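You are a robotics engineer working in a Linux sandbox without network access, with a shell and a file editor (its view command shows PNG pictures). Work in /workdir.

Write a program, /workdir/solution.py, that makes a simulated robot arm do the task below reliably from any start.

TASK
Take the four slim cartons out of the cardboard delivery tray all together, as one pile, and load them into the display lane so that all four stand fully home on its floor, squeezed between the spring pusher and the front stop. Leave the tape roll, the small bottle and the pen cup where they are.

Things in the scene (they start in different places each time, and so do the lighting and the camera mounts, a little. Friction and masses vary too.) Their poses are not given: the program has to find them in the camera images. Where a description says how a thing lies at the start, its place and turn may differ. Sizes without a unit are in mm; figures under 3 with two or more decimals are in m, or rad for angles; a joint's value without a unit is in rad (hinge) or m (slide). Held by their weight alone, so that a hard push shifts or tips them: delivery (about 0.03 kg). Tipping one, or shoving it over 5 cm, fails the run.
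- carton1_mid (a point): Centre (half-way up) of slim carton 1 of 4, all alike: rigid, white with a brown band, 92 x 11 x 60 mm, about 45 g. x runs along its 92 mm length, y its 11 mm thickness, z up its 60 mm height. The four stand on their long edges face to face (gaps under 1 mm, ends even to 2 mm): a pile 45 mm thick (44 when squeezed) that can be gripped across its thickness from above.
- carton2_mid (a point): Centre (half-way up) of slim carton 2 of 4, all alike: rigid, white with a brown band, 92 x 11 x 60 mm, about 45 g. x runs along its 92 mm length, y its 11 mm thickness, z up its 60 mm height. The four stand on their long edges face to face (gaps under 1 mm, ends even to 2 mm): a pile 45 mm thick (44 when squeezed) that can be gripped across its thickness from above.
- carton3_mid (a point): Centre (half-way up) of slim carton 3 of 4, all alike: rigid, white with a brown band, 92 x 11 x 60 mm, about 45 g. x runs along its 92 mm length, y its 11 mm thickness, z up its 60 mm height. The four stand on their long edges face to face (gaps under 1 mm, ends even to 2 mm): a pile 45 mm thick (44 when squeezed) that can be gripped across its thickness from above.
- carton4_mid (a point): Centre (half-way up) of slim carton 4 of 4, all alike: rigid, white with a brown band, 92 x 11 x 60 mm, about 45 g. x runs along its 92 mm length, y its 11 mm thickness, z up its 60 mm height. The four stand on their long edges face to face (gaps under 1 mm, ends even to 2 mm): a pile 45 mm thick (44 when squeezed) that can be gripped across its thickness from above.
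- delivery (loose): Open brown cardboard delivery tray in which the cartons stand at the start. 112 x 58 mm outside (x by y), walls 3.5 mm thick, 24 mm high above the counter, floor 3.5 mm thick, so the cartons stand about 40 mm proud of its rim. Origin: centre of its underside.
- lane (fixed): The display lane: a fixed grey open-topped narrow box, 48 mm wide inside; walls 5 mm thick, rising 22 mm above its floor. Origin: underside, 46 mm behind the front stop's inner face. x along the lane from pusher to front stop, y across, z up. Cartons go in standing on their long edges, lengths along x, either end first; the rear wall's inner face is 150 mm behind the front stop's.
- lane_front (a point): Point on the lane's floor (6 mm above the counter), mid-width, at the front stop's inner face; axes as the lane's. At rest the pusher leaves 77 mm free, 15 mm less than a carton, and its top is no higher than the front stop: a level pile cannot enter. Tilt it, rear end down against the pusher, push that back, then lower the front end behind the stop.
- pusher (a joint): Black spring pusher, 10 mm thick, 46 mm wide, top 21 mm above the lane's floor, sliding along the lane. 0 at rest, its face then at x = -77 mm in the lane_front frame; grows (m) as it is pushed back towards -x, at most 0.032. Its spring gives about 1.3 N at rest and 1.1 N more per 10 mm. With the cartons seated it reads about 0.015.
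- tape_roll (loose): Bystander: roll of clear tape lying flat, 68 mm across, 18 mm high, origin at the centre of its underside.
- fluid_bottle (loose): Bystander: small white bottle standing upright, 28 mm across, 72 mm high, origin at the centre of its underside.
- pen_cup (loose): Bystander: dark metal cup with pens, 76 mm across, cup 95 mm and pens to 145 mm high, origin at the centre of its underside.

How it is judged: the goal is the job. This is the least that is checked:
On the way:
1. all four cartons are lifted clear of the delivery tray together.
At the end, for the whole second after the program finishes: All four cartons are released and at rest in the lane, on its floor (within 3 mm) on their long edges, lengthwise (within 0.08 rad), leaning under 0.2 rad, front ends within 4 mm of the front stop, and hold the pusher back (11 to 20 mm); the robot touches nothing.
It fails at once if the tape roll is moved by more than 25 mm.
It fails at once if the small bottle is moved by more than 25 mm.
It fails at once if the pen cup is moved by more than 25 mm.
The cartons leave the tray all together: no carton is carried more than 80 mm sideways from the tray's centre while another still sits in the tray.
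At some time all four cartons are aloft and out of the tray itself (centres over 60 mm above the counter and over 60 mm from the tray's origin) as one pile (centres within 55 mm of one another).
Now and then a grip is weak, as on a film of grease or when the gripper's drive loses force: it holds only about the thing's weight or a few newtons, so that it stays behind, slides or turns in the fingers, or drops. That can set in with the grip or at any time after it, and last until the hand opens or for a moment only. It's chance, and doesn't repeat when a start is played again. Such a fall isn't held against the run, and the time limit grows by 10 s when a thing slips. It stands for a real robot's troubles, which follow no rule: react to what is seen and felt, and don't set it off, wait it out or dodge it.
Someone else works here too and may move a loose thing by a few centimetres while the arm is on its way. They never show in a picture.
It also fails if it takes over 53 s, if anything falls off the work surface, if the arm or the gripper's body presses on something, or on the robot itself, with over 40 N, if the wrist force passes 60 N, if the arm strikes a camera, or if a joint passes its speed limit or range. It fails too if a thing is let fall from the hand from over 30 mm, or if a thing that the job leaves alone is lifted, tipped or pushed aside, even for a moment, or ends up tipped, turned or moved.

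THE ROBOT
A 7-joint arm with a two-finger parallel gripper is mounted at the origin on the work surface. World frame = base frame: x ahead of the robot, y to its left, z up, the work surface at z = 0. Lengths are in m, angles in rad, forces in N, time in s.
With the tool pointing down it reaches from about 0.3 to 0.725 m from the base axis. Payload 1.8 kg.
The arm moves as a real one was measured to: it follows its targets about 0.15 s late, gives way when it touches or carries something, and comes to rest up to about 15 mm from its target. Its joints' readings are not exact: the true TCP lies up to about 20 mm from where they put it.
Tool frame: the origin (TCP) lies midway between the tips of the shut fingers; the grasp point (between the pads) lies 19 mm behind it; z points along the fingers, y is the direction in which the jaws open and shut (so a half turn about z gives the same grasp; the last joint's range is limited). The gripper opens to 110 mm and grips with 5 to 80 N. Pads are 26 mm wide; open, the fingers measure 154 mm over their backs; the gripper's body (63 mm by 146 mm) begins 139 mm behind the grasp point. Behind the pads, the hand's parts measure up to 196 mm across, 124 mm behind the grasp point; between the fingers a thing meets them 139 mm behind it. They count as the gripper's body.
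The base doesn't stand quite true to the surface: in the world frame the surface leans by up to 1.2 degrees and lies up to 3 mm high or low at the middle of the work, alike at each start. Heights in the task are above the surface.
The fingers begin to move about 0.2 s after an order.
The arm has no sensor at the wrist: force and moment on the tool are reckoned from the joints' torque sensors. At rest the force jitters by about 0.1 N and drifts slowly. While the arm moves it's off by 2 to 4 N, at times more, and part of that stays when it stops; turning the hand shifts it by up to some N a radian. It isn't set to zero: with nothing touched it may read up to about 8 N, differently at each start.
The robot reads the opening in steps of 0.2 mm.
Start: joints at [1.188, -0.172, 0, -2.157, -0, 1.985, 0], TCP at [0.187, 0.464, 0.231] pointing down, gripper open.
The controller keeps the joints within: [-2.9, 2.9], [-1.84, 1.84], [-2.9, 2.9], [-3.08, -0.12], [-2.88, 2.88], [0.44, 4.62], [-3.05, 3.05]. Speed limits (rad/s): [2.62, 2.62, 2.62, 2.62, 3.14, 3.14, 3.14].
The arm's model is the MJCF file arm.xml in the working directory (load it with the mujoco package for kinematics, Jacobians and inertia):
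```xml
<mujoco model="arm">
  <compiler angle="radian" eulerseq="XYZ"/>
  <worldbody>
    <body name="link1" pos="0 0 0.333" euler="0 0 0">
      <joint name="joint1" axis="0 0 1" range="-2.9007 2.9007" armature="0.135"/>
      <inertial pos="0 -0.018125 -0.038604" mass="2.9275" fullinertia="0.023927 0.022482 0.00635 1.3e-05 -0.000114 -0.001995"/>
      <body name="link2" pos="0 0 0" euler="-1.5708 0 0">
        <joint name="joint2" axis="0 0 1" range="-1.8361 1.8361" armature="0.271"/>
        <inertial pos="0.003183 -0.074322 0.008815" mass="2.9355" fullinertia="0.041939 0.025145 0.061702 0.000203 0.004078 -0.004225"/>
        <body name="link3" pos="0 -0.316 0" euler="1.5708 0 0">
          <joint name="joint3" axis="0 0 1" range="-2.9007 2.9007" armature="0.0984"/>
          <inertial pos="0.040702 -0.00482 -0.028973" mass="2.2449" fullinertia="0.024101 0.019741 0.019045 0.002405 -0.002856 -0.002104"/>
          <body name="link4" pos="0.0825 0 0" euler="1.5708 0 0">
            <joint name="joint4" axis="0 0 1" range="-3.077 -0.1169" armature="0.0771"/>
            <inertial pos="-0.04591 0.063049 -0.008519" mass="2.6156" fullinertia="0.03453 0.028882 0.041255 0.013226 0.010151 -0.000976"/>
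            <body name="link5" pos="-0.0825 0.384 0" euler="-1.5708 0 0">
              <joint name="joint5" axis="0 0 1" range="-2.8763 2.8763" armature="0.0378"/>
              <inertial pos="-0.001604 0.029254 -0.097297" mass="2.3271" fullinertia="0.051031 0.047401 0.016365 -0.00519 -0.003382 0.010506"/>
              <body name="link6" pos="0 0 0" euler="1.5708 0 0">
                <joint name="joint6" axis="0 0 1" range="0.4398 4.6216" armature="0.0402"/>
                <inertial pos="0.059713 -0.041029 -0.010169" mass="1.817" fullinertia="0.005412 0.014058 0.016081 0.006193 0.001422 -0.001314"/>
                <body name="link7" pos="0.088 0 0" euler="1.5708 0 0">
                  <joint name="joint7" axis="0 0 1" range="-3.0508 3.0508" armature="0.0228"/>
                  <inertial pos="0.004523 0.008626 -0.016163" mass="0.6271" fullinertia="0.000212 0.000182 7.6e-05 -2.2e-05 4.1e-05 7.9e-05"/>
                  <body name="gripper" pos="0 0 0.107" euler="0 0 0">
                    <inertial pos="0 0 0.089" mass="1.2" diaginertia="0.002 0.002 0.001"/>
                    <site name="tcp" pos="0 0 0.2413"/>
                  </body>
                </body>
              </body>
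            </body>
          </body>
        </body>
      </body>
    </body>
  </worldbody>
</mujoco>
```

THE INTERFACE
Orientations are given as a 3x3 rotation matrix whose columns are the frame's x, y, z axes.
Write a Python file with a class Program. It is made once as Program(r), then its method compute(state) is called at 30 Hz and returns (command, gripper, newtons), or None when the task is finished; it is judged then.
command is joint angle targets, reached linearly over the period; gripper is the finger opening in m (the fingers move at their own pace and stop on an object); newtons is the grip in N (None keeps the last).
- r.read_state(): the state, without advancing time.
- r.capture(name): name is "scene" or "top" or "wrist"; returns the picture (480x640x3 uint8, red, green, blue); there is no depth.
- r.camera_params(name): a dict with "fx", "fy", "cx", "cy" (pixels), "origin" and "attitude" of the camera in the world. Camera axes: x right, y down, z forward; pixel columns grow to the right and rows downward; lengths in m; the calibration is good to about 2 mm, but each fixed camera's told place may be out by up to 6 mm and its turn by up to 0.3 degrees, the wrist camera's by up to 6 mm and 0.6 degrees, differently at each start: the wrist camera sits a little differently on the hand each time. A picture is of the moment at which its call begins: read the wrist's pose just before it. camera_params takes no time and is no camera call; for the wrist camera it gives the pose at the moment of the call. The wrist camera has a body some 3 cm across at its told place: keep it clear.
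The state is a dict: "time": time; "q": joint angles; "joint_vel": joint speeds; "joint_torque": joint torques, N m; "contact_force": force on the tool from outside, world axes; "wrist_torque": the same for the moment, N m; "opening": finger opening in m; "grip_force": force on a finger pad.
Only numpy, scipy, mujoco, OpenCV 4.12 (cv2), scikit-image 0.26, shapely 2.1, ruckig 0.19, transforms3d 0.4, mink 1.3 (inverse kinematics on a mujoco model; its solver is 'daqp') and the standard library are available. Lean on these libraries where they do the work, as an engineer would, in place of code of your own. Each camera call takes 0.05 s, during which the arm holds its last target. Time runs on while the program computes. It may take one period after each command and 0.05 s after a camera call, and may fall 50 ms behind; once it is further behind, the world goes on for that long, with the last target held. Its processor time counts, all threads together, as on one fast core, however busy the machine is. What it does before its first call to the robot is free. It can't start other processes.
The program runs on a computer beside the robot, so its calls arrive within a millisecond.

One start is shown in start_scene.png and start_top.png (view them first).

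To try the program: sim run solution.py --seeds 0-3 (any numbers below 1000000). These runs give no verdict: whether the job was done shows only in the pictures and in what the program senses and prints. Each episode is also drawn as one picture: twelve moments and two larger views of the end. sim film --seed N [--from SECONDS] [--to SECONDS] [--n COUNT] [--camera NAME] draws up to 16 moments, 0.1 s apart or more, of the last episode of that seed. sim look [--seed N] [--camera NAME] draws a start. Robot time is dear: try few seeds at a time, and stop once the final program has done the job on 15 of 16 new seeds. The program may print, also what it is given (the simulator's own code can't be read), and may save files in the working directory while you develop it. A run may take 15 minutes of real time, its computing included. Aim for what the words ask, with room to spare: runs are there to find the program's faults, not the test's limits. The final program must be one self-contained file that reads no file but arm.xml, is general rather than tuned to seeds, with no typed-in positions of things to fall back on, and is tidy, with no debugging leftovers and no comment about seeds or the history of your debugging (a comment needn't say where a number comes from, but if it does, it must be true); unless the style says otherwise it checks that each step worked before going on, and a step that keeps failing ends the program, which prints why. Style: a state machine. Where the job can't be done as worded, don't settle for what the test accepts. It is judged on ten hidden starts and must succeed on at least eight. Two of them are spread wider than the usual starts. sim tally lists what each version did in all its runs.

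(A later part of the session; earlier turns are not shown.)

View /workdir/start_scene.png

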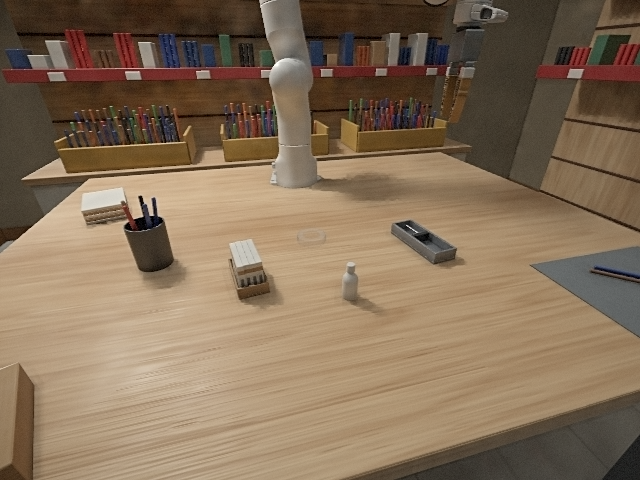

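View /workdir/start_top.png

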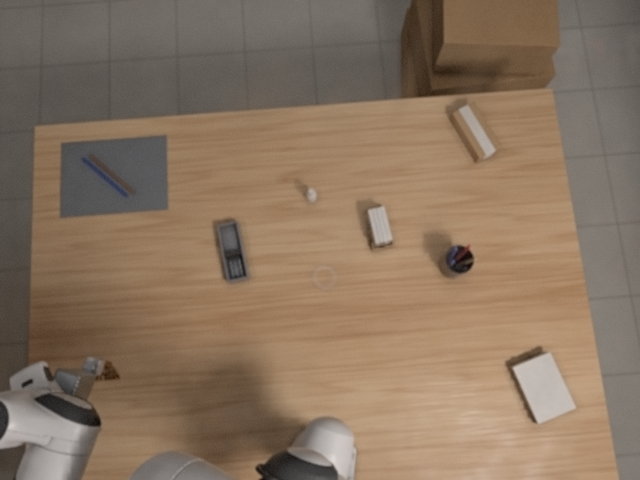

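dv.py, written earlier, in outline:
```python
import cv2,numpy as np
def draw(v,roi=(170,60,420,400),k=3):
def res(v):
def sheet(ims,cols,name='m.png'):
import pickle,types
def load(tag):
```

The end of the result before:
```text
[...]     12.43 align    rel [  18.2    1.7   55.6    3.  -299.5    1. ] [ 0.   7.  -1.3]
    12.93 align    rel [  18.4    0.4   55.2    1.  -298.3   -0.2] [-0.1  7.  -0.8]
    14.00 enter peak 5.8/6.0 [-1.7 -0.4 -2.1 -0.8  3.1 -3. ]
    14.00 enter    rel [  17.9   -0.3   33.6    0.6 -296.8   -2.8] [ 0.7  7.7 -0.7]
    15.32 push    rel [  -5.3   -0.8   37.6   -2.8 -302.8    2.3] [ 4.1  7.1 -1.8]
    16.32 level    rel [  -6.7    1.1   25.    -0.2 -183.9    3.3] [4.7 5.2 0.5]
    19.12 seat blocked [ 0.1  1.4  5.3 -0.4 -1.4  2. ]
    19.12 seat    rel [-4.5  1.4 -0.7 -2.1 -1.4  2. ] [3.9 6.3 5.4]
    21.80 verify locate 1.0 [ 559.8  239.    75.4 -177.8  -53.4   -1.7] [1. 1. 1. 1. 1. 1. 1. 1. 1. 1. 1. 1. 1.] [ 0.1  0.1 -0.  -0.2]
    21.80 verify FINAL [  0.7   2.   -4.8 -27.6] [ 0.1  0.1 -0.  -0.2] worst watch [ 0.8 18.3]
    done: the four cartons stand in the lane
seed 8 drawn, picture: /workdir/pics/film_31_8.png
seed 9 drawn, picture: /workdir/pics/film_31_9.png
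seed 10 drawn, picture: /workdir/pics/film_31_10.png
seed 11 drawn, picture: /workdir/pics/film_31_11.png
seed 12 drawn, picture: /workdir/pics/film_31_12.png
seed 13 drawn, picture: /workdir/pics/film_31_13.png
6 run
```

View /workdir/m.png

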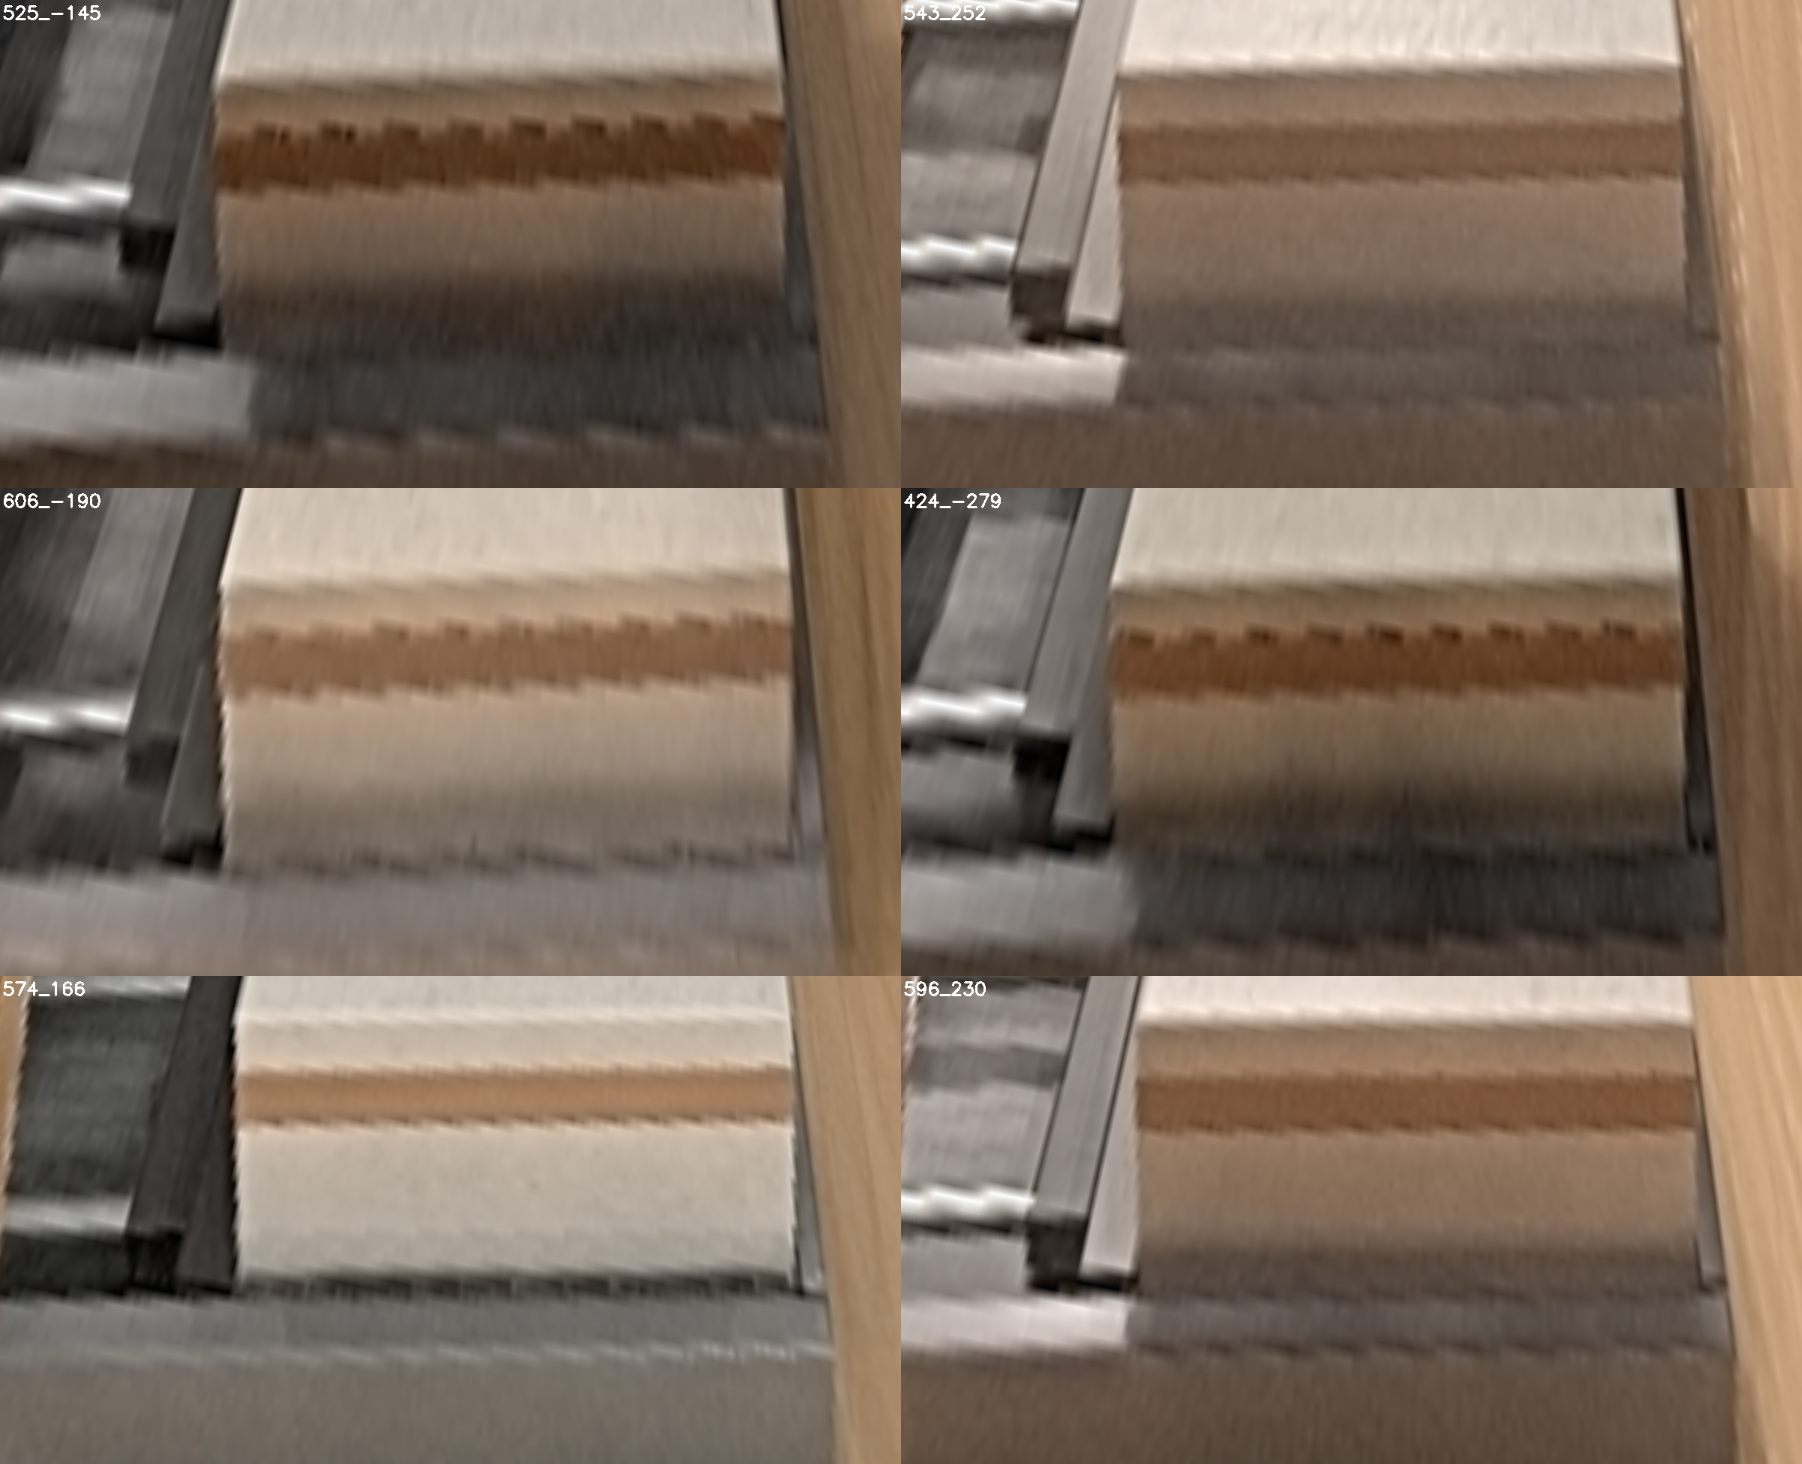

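```bash
cd /workdir; cat > t12.py <<'E'
exec(open('a_head.py').read()+open('b_vis.py').read()+open('c_arm.py').read())
from dv import *
np.set_printoptions(precision=1,suppress=True,linewidth=200)
A=Arm()
for tag,t0,t1 in (('596_230',12.4,14.2),('606_-190',12.8,14.8)):
  S,V=load(tag)
  for n,st,c,w in S:
    if t0<st['time']<t1:print(round(st['time'],2),n,coordinates(inv(A.hand(w))@A.hand(st['q']))*1e3,round(A.hand(w)[2,3]*1e3,1),st['contact_force'],(w-st['q'])*1e3)
o=[]
for tag in ['525_-145','543_252','424_-279']:
    S,V=load(tag);o.append(draw([v for v in V if v[0]=='verify'][-1][2],(230,145,350,225),5))
S,V=load('596_230');v=[v for v in V if v[0]=='align'][-1];o.append(draw(v[2],(230,190,350,270),5));o.append(draw(v[2],(230,340,350,420),5))
v=[v for v in V if v[0]=='enter'][-1];o.append(draw(v[2],(230,340,350,420),5))
sheet(o,3)
E
python t12.py
```

View /workdir/m.png

```text
12.48 align [-0.9  0.7 -0.4  3.2  0.7  1.6] 87.0 [-0.   7.  -1.3] [-2.9 -0.5  2.   1.5 -2.  -2.6  3.6]
12.52 align [-1.   0.7 -0.4  3.2  0.8  1.4] 87.0 [ 0.   7.  -1.4] [-3.  -0.5  2.   1.4 -2.  -2.3  3.5]
12.55 align [-1.   0.7 -0.4  3.2  1.   1.2] 87.0 [ 0.   7.  -1.3] [-3.  -0.6  2.   1.3 -1.9 -2.   3.4]
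12.58 align [-1.   0.7 -0.4  3.1  1.   1.2] 87.0 [ 0.   7.2 -1.5] [-3.  -0.7  2.   1.1 -1.9 -1.9  3.3]
12.62 align [-0.9  0.7 -0.5  2.8  1.   1.1] 87.0 [-0.   7.2 -1.4] [-3.  -0.9  1.9  0.7 -1.9 -1.7  3. ]
12.65 align [-0.7  0.7 -0.5  2.3  1.   0.9] 87.0 [ 0.2  7.  -1.3] [-2.7 -1.2  1.9  0.3 -1.8 -1.5  2.7]
12.68 align [-0.5  0.4 -0.6  1.6  1.   0.7] 87.0 [ 0.2  6.7 -1.4] [-2.1 -1.5  1.7 -0.  -1.8 -1.3  2.4]
12.72 align [-0.4  0.2 -0.6  1.   1.   0.6] 87.0 [ 0.4  6.9 -1.4] [-1.2 -1.5  1.2 -0.2 -1.8 -1.2  2.3]
12.8 align [-0.3 -0.  -0.7  0.6  1.2  0.4] 87.0 [ 0.2  7.  -1.2] [ 0.1 -1.6  0.4 -0.2 -1.9 -1.1  2.3]
12.83 align [-0.4  0.1 -0.7  0.8  1.3  0.4] 87.0 [ 0.   6.9 -1.4] [ 0.  -1.6  0.2 -0.2 -1.9 -0.9  2.3]
12.87 align [-0.5  0.1 -0.7  1.   1.5  0.3] 87.0 [ 0.3  7.  -0.9] [ 0.  -1.6 -0.  -0.2 -1.9 -0.7  2.3]
12.9 align [-0.6  0.2 -0.7  1.2  1.6  0.3] 87.0 [ 0.   7.  -0.9] [ 0.  -1.6 -0.3 -0.2 -1.9 -0.5  2.3]
12.98 enter [-0.8  0.3 -0.7  1.5  1.7  0.3] 87.0 [-0.   7.2 -0.7] [ 0.  -1.6 -0.6 -0.2 -1.9 -0.4  2.3]
13.02 enter [-0.7  0.3 -0.7  1.5  1.7  0.3] 87.0 [-0.   7.1 -0.7] [ 0.  -1.5 -0.6 -0.2 -1.9 -0.4  2.4]
13.05 enter [-0.7  0.3 -0.6  1.5  1.7  0.3] 86.9 [ 0.   7.  -0.7] [ 0.  -1.4 -0.6 -0.2 -2.  -0.2  2.5]
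13.08 enter [-0.7  0.3 -0.5  1.2  1.7  0.3] 86.9 [-0.1  7.1 -0.7] [ 0.  -1.3 -0.6 -0.2 -2.1 -0.1  2.3]
13.12 enter [-0.6  0.3 -0.4 -0.2  1.4  0. ] 86.7 [-0.1  6.8 -0.6] [-0.  -0.9 -0.6 -0.3 -1.5  0.4  0.4]
13.15 enter [-0.4  0.1 -0.1 -2.1  0.5 -0.8] 86.3 [-0.2  7.  -0.6] [-0.  -0.4 -0.7 -0.4  0.5  1.2 -3.3]
13.18 enter [-0.2 -0.1  0.2 -3.9 -0.3 -2. ] 85.7 [-0.1  7.  -0.3] [-0.1  0.3 -0.9 -0.6  2.9  2.6 -7.2]
13.22 enter [-0.1 -0.4  0.5 -4.9 -0.7 -3.4] 84.9 [-0.3  6.7 -0.3] [-0.2  0.8 -1.  -0.9  4.7  4.3 -9.8]
13.3 enter [-0.7 -1.2  0.6 -4.7  1.8 -6.2] 82.5 [ 0.7  6.9 -0.1] [-0.3  1.5 -1.4 -1.6  2.9  9.4 -8.1]
13.33 enter [-1.  -1.7  0.6 -4.6  3.3 -7.3] 81.5 [ 0.7  6.6 -0.5] [-0.2  1.6 -1.5 -1.9  1.3 11.6 -6.6]
13.37 enter [-1.4 -2.1  0.5 -4.5  4.8 -8.5] 80.5 [ 1.   6.6 -1. ] [-0.   1.7 -1.8 -2.1 -0.2 13.8 -5.1]
13.4 enter [-1.7 -2.4  0.6 -4.2  6.1 -9.5] 79.5 [ 1.   6.6 -0.5] [ 0.2  1.9 -2.  -2.4 -1.5 15.8 -3.7]
13.43 enter [ -1.7  -2.7   0.6  -3.1   6.4 -10.2] 78.5 [ 0.6  7.  -0.4] [ 0.1  2.  -2.  -2.6 -1.6 16.9 -2.4]
13.47 enter [ -1.4  -2.6   0.8  -2.    5.7 -10.1] 77.5 [-0.7  7.   3.3] [ 0.4  2.1 -2.2 -2.9 -0.7 16.7 -2. ]
13.5 enter [-1.  -2.4  1.2 -1.3  4.6 -9.9] 76.5 [-1.2  6.8  4.5] [ 0.5  2.9 -2.4 -3.1  0.4 16.9 -2.1]
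13.53 enter [-0.5 -2.3  1.9 -1.1  3.4 -9.8] 75.5 [-1.2  6.9  5. ] [ 0.3  4.2 -2.4 -3.3  1.1 17.6 -2.5]
13.62 enter [ 0.5 -1.1  3.1 -0.9  0.5 -6.1] 73.0 [1.  6.8 0.5] [ 0.   6.5 -2.4 -2.4  0.9 14.2 -2.1]
13.65 enter [ 0.5 -0.5  2.8 -0.6 -0.1 -3.8] 72.0 [0.7 7.2 0.6] [ 0.4  5.8 -2.5 -1.6  0.3 10.5 -1.3]
13.68 enter [ 0.4 -0.1  2.2 -0.3 -0.2 -1.8] 71.0 [0.6 7.4 0.3] [ 1.1  4.5 -2.7 -0.8 -0.3  6.9 -0.4]
13.72 enter [ 0.1  0.1  1.4 -0.   0.3 -0.6] 70.0 [ 0.6  7.3 -0.2] [ 1.8  2.9 -3.  -0.4 -1.   4.1  0.5]
13.75 enter [-0.2  0.1  0.5  0.1  0.9 -0.5] 69.1 [ 0.7  7.8 -0.6] [ 2.1  0.9 -2.9 -0.4 -0.7  2.4  0.4]
13.78 enter [-0.7 -0.2 -0.5 -0.1  1.6 -1.2] 68.3 [ 1.3  7.9 -1.2] [ 2.3 -1.1 -2.8 -0.5  0.2  1.6 -0.7]
13.82 enter [-1.2 -0.5 -1.4 -0.5  2.5 -2.4] 67.7 [ 0.9  7.6 -1.1] [ 2.3 -2.8 -2.6 -0.6  1.4  1.6 -2.2]
13.85 enter [-1.6 -0.9 -2.  -0.9  3.2 -3.5] 67.3 [ 1.   8.  -1.6] [ 2.2 -4.1 -2.4 -0.6  2.3  1.8 -3.6]
13.93 enter [-1.8 -0.6 -2.2 -1.   3.4 -3.3] 67.0 [ 0.6  7.6 -0.4] [ 1.5 -4.5 -2.1 -0.7  1.9  1.4 -3.8]
13.97 enter [-1.7 -0.5 -2.1 -0.9  3.2 -3.1] 67.0 [ 0.8  7.8 -0.6] [ 1.4 -4.5 -2.  -1.   1.9  1.4 -3.7]
14.05 push [-1.6 -0.4 -2.  -0.8  3.1 -3. ] 67.0 [ 0.6  7.5 -0.7] [ 1.2 -4.5 -2.  -1.1  1.8  1.4 -3.7]
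14.08 push [-1.6 -0.4 -2.  -0.8  3.1 -3. ] 67.0 [ 0.6  7.5 -0.7] [ 1.2 -4.5 -1.9 -1.1  1.8  1.4 -3.6]
14.12 push [-1.6 -0.4 -2.1 -0.8  3.1 -3. ] 67.0 [ 0.5  7.6 -0.7] [ 1.2 -4.6 -1.9 -1.3  1.7  1.5 -3.5]
14.15 push [-1.5 -0.4 -2.1 -0.8  3.1 -3. ] 67.0 [ 0.6  7.5 -1. ] [ 1.2 -4.7 -1.8 -1.4  1.6  1.5 -3.3]
14.18 push [-1.2 -0.4 -2.  -0.8  3.  -2.9] 67.0 [ 0.7  7.5 -1.1] [ 1.4 -4.9 -1.7 -2.   1.4  1.6 -2.9]
12.88 align [-0.5 -1.3 -0.1 -1.5  1.5 -0.6] 88.1 [3.5 4.2 0.7] [ 1.5 -0.1  0.6 -0.3  0.3  1.8  0.1]
12.92 align [-0.5 -1.3 -0.1 -1.5  1.6 -0.6] 88.1 [3.5 4.2 0.6] [ 1.5 -0.1  0.6 -0.3  0.3  1.8  0.1]
12.95 align [-0.5 -1.3 -0.1 -1.5  1.5 -0.7] 88.1 [3.5 4.3 0.7] [ 1.5 -0.1  0.6 -0.3  0.3  1.7  0.1]
12.98 align [-0.5 -1.3 -0.1 -1.5  1.5 -0.7] 88.1 [3.6 4.3 0.7] [ 1.5 -0.1  0.6 -0.3  0.3  1.8  0.1]
13.02 align [-0.5 -1.3 -0.1 -1.5  1.5 -0.6] 88.1 [3.5 4.2 0.6] [ 1.5 -0.1  0.6 -0.4  0.3  1.8  0.2]
13.05 align [-0.5 -1.3 -0.1 -1.5  1.5 -0.6] 88.1 [3.5 4.2 0.6] [ 1.5 -0.1  0.6 -0.3  0.3  1.7  0.2]
13.08 align [-0.5 -1.3 -0.1 -1.5  1.5 -0.7] 88.1 [3.5 4.3 0.6] [ 1.5 -0.1  0.6 -0.3  0.3  1.7  0.1]
13.12 align [-0.5 -1.3 -0.1 -1.5  1.5 -0.7] 88.1 [3.5 4.3 0.6] [ 1.5 -0.1  0.6 -0.3  0.3  1.7  0.1]
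13.2 align [-0.5 -1.3 -0.1 -1.5  1.5 -0.7] 88.1 [3.5 4.2 0.7] [ 1.5 -0.1  0.6 -0.3  0.3  1.8  0.1]
13.23 align [-0.5 -1.3 -0.1 -1.5  1.5 -0.6] 88.1 [3.5 4.3 0.7] [ 1.5 -0.1  0.6 -0.3  0.3  1.7  0.1]
13.27 align [-0.5 -1.3 -0.1 -1.5  1.5 -0.6] 88.1 [3.4 4.2 0.7] [ 1.5 -0.1  0.6 -0.3  0.3  1.8  0.1]
13.35 align [-0.5 -1.3 -0.1 -1.5  1.5 -0.7] 88.1 [3.4 4.3 0.6] [ 1.5 -0.1  0.6 -0.3  0.3  1.8  0.2]
13.38 align [-0.5 -1.3 -0.1 -1.5  1.5 -0.6] 88.1 [3.5 4.3 0.6] [ 1.5 -0.1  0.6 -0.3  0.3  1.7  0.2]
13.42 align [-0.5 -1.2 -0.1 -1.4  1.5 -0.6] 88.1 [3.5 4.3 0.6] [ 1.5 -0.1  0.6 -0.3  0.3  1.8  0.3]
13.45 align [-0.5 -1.2 -0.1 -1.2  1.5 -0.6] 88.1 [3.5 4.2 0.6] [ 1.5 -0.1  0.6 -0.3  0.2  1.8  0.5]
13.48 align [-0.5 -1.2 -0.1 -1.2  1.5 -0.6] 88.1 [3.6 4.2 0.7] [ 1.5 -0.1  0.6 -0.3  0.2  1.8  0.6]
13.52 align [-0.5 -1.2 -0.1 -1.2  1.5 -0.6] 88.1 [3.5 4.2 0.6] [ 1.5 -0.1  0.6 -0.3  0.1  1.8  0.6]
13.55 align [-0.5 -1.2 -0.1 -1.2  1.6 -0.5] 88.1 [3.5 4.3 0.7] [ 1.4 -0.1  0.6 -0.3  0.1  1.8  0.6]
13.58 align [-0.5 -1.2 -0.1 -1.2  1.5 -0.5] 88.1 [3.4 4.3 0.7] [ 1.4 -0.1  0.6 -0.3  0.1  1.8  0.6]
13.67 align [-0.5 -1.2 -0.1 -1.2  1.5 -0.5] 88.1 [3.5 4.2 0.7] [ 1.4 -0.1  0.6 -0.3  0.1  1.8  0.6]
13.75 align [-0.5 -1.2 -0.1 -1.2  1.5 -0.5] 88.1 [3.5 4.3 0.7] [ 1.4 -0.1  0.6 -0.3  0.1  1.8  0.6]
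13.78 align [-0.5 -1.2 -0.1 -1.1  1.5 -0.5] 88.1 [3.5 4.3 0.7] [ 1.4 -0.1  0.6 -0.4  0.1  1.8  0.6]
13.82 align [-0.4 -1.2 -0.1 -1.1  1.6 -0.5] 88.1 [3.5 4.2 0.8] [ 1.4 -0.3  0.6 -0.6  0.1  1.8  0.7]
13.85 align [-0.4 -1.2 -0.1 -1.   1.5 -0.5] 88.1 [3.5 4.2 0.7] [ 1.4 -0.4  0.6 -0.8  0.   1.9  0.8]
13.88 align [-0.2 -1.2 -0.2 -1.   1.5 -0.4] 88.1 [3.6 4.3 0.8] [ 1.4 -0.9  0.5 -1.3 -0.1  1.9  0.9]
13.92 align [ 0.1 -1.2 -0.3 -1.7  0.6 -0.5] 88.1 [3.7 4.3 1. ] [ 1.5 -1.5  0.5 -1.6 -0.3  0.8  0.4]
13.95 align [ 0.5 -1.3 -0.5 -2.4 -0.7 -0.7] 88.1 [3.6 4.1 0.9] [ 1.5 -2.1  0.5 -1.6 -0.3 -1.2 -0.3]
13.98 align [ 0.7 -1.3 -0.6 -3.1 -1.8 -0.8] 88.1 [3.5 4.1 0.9] [ 1.5 -2.5  0.5 -1.2 -0.3 -3.  -1. ]
14.07 align [ 0.5 -1.2 -0.9 -3.3 -1.7 -0.8] 88.1 [3.3 4.2 0.5] [ 1.4 -2.8  0.4 -0.6 -0.4 -3.9 -1.2]
14.1 align [ 0.5 -1.1 -0.9 -3.1 -1.7 -0.7] 88.1 [3.8 4.3 1.1] [ 1.4 -2.8  0.3 -0.6 -0.3 -3.9 -1.2]
14.13 align [ 0.5 -1.  -0.9 -3.  -1.7 -0.7] 88.1 [3.6 4.3 0.6] [ 1.4 -2.8  0.1 -0.6 -0.4 -3.9 -1.2]
14.17 align [ 0.5 -1.  -0.9 -2.9 -1.7 -0.6] 88.1 [3.7 4.4 0.8] [ 1.4 -2.8  0.  -0.6 -0.4 -3.9 -1.2]
14.2 align [ 0.6 -0.9 -0.9 -2.9 -1.7 -0.6] 88.1 [3.9 4.5 0.9] [ 1.4 -2.8 -0.  -0.6 -0.4 -3.9 -1.2]
14.23 align [ 0.6 -0.9 -0.9 -2.9 -1.7 -0.6] 88.1 [3.6 4.4 0.3] [ 1.3 -2.8 -0.  -0.6 -0.4 -3.9 -1.2]
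14.27 align [ 0.6 -0.9 -0.9 -2.9 -1.7 -0.6] 88.1 [3.7 4.4 0.9] [ 1.3 -2.8 -0.  -0.6 -0.4 -3.9 -1.2]
14.3 align [ 0.5 -0.9 -0.9 -2.9 -1.7 -0.6] 88.1 [3.5 4.6 0.5] [ 1.3 -2.8  0.  -0.6 -0.4 -3.9 -1.2]
14.38 align [ 0.6 -0.9 -0.9 -2.9 -1.7 -0.6] 88.1 [3.5 4.7 0.6] [ 1.3 -2.8  0.  -0.6 -0.4 -3.9 -1.2]
14.42 align [ 0.6 -0.9 -0.8 -2.9 -1.8 -0.6] 88.1 [3.4 4.6 0.6] [ 1.3 -2.8  0.  -0.7 -0.4 -3.9 -1.2]
14.45 align [ 0.6 -0.9 -0.8 -2.8 -1.8 -0.6] 88.1 [3.5 4.5 0.8] [ 1.3 -2.8  0.  -0.7 -0.4 -3.9 -1.2]
14.48 align [ 0.6 -0.9 -0.8 -2.9 -1.8 -0.6] 88.1 [3.4 4.6 0.3] [ 1.3 -2.8  0.  -0.7 -0.4 -3.9 -1.2]
14.52 align [ 0.6 -0.9 -0.9 -2.9 -1.8 -0.6] 88.1 [3.6 4.5 0.8] [ 1.3 -2.8  0.  -0.7 -0.4 -3.9 -1.2]
14.55 align [ 0.6 -0.9 -0.9 -2.9 -1.7 -0.6] 88.1 [3.4 4.5 0.5] [ 1.3 -2.8  0.  -0.7 -0.4 -3.9 -1.2]
14.58 align [ 0.6 -0.9 -0.8 -2.8 -1.8 -0.6] 88.1 [3.5 4.6 0.6] [ 1.3 -2.8  0.  -0.7 -0.4 -3.9 -1.2]
14.62 align [ 0.6 -0.9 -0.9 -2.9 -1.8 -0.6] 88.1 [3.6 4.5 0.6] [ 1.3 -2.8  0.  -0.7 -0.4 -3.9 -1.2]
14.7 align [ 0.6 -0.9 -0.8 -2.9 -1.8 -0.6] 88.1 [3.5 4.7 0.7] [ 1.3 -2.7  0.  -0.6 -0.4 -3.9 -1.2]
14.78 carry [ 0.6 -0.9 -0.8 -2.9 -1.8 -0.6] 88.1 [3.5 4.8 0.6] [ 1.3 -2.8  0.  -0.6 -0.4 -3.9 -1.2]
```

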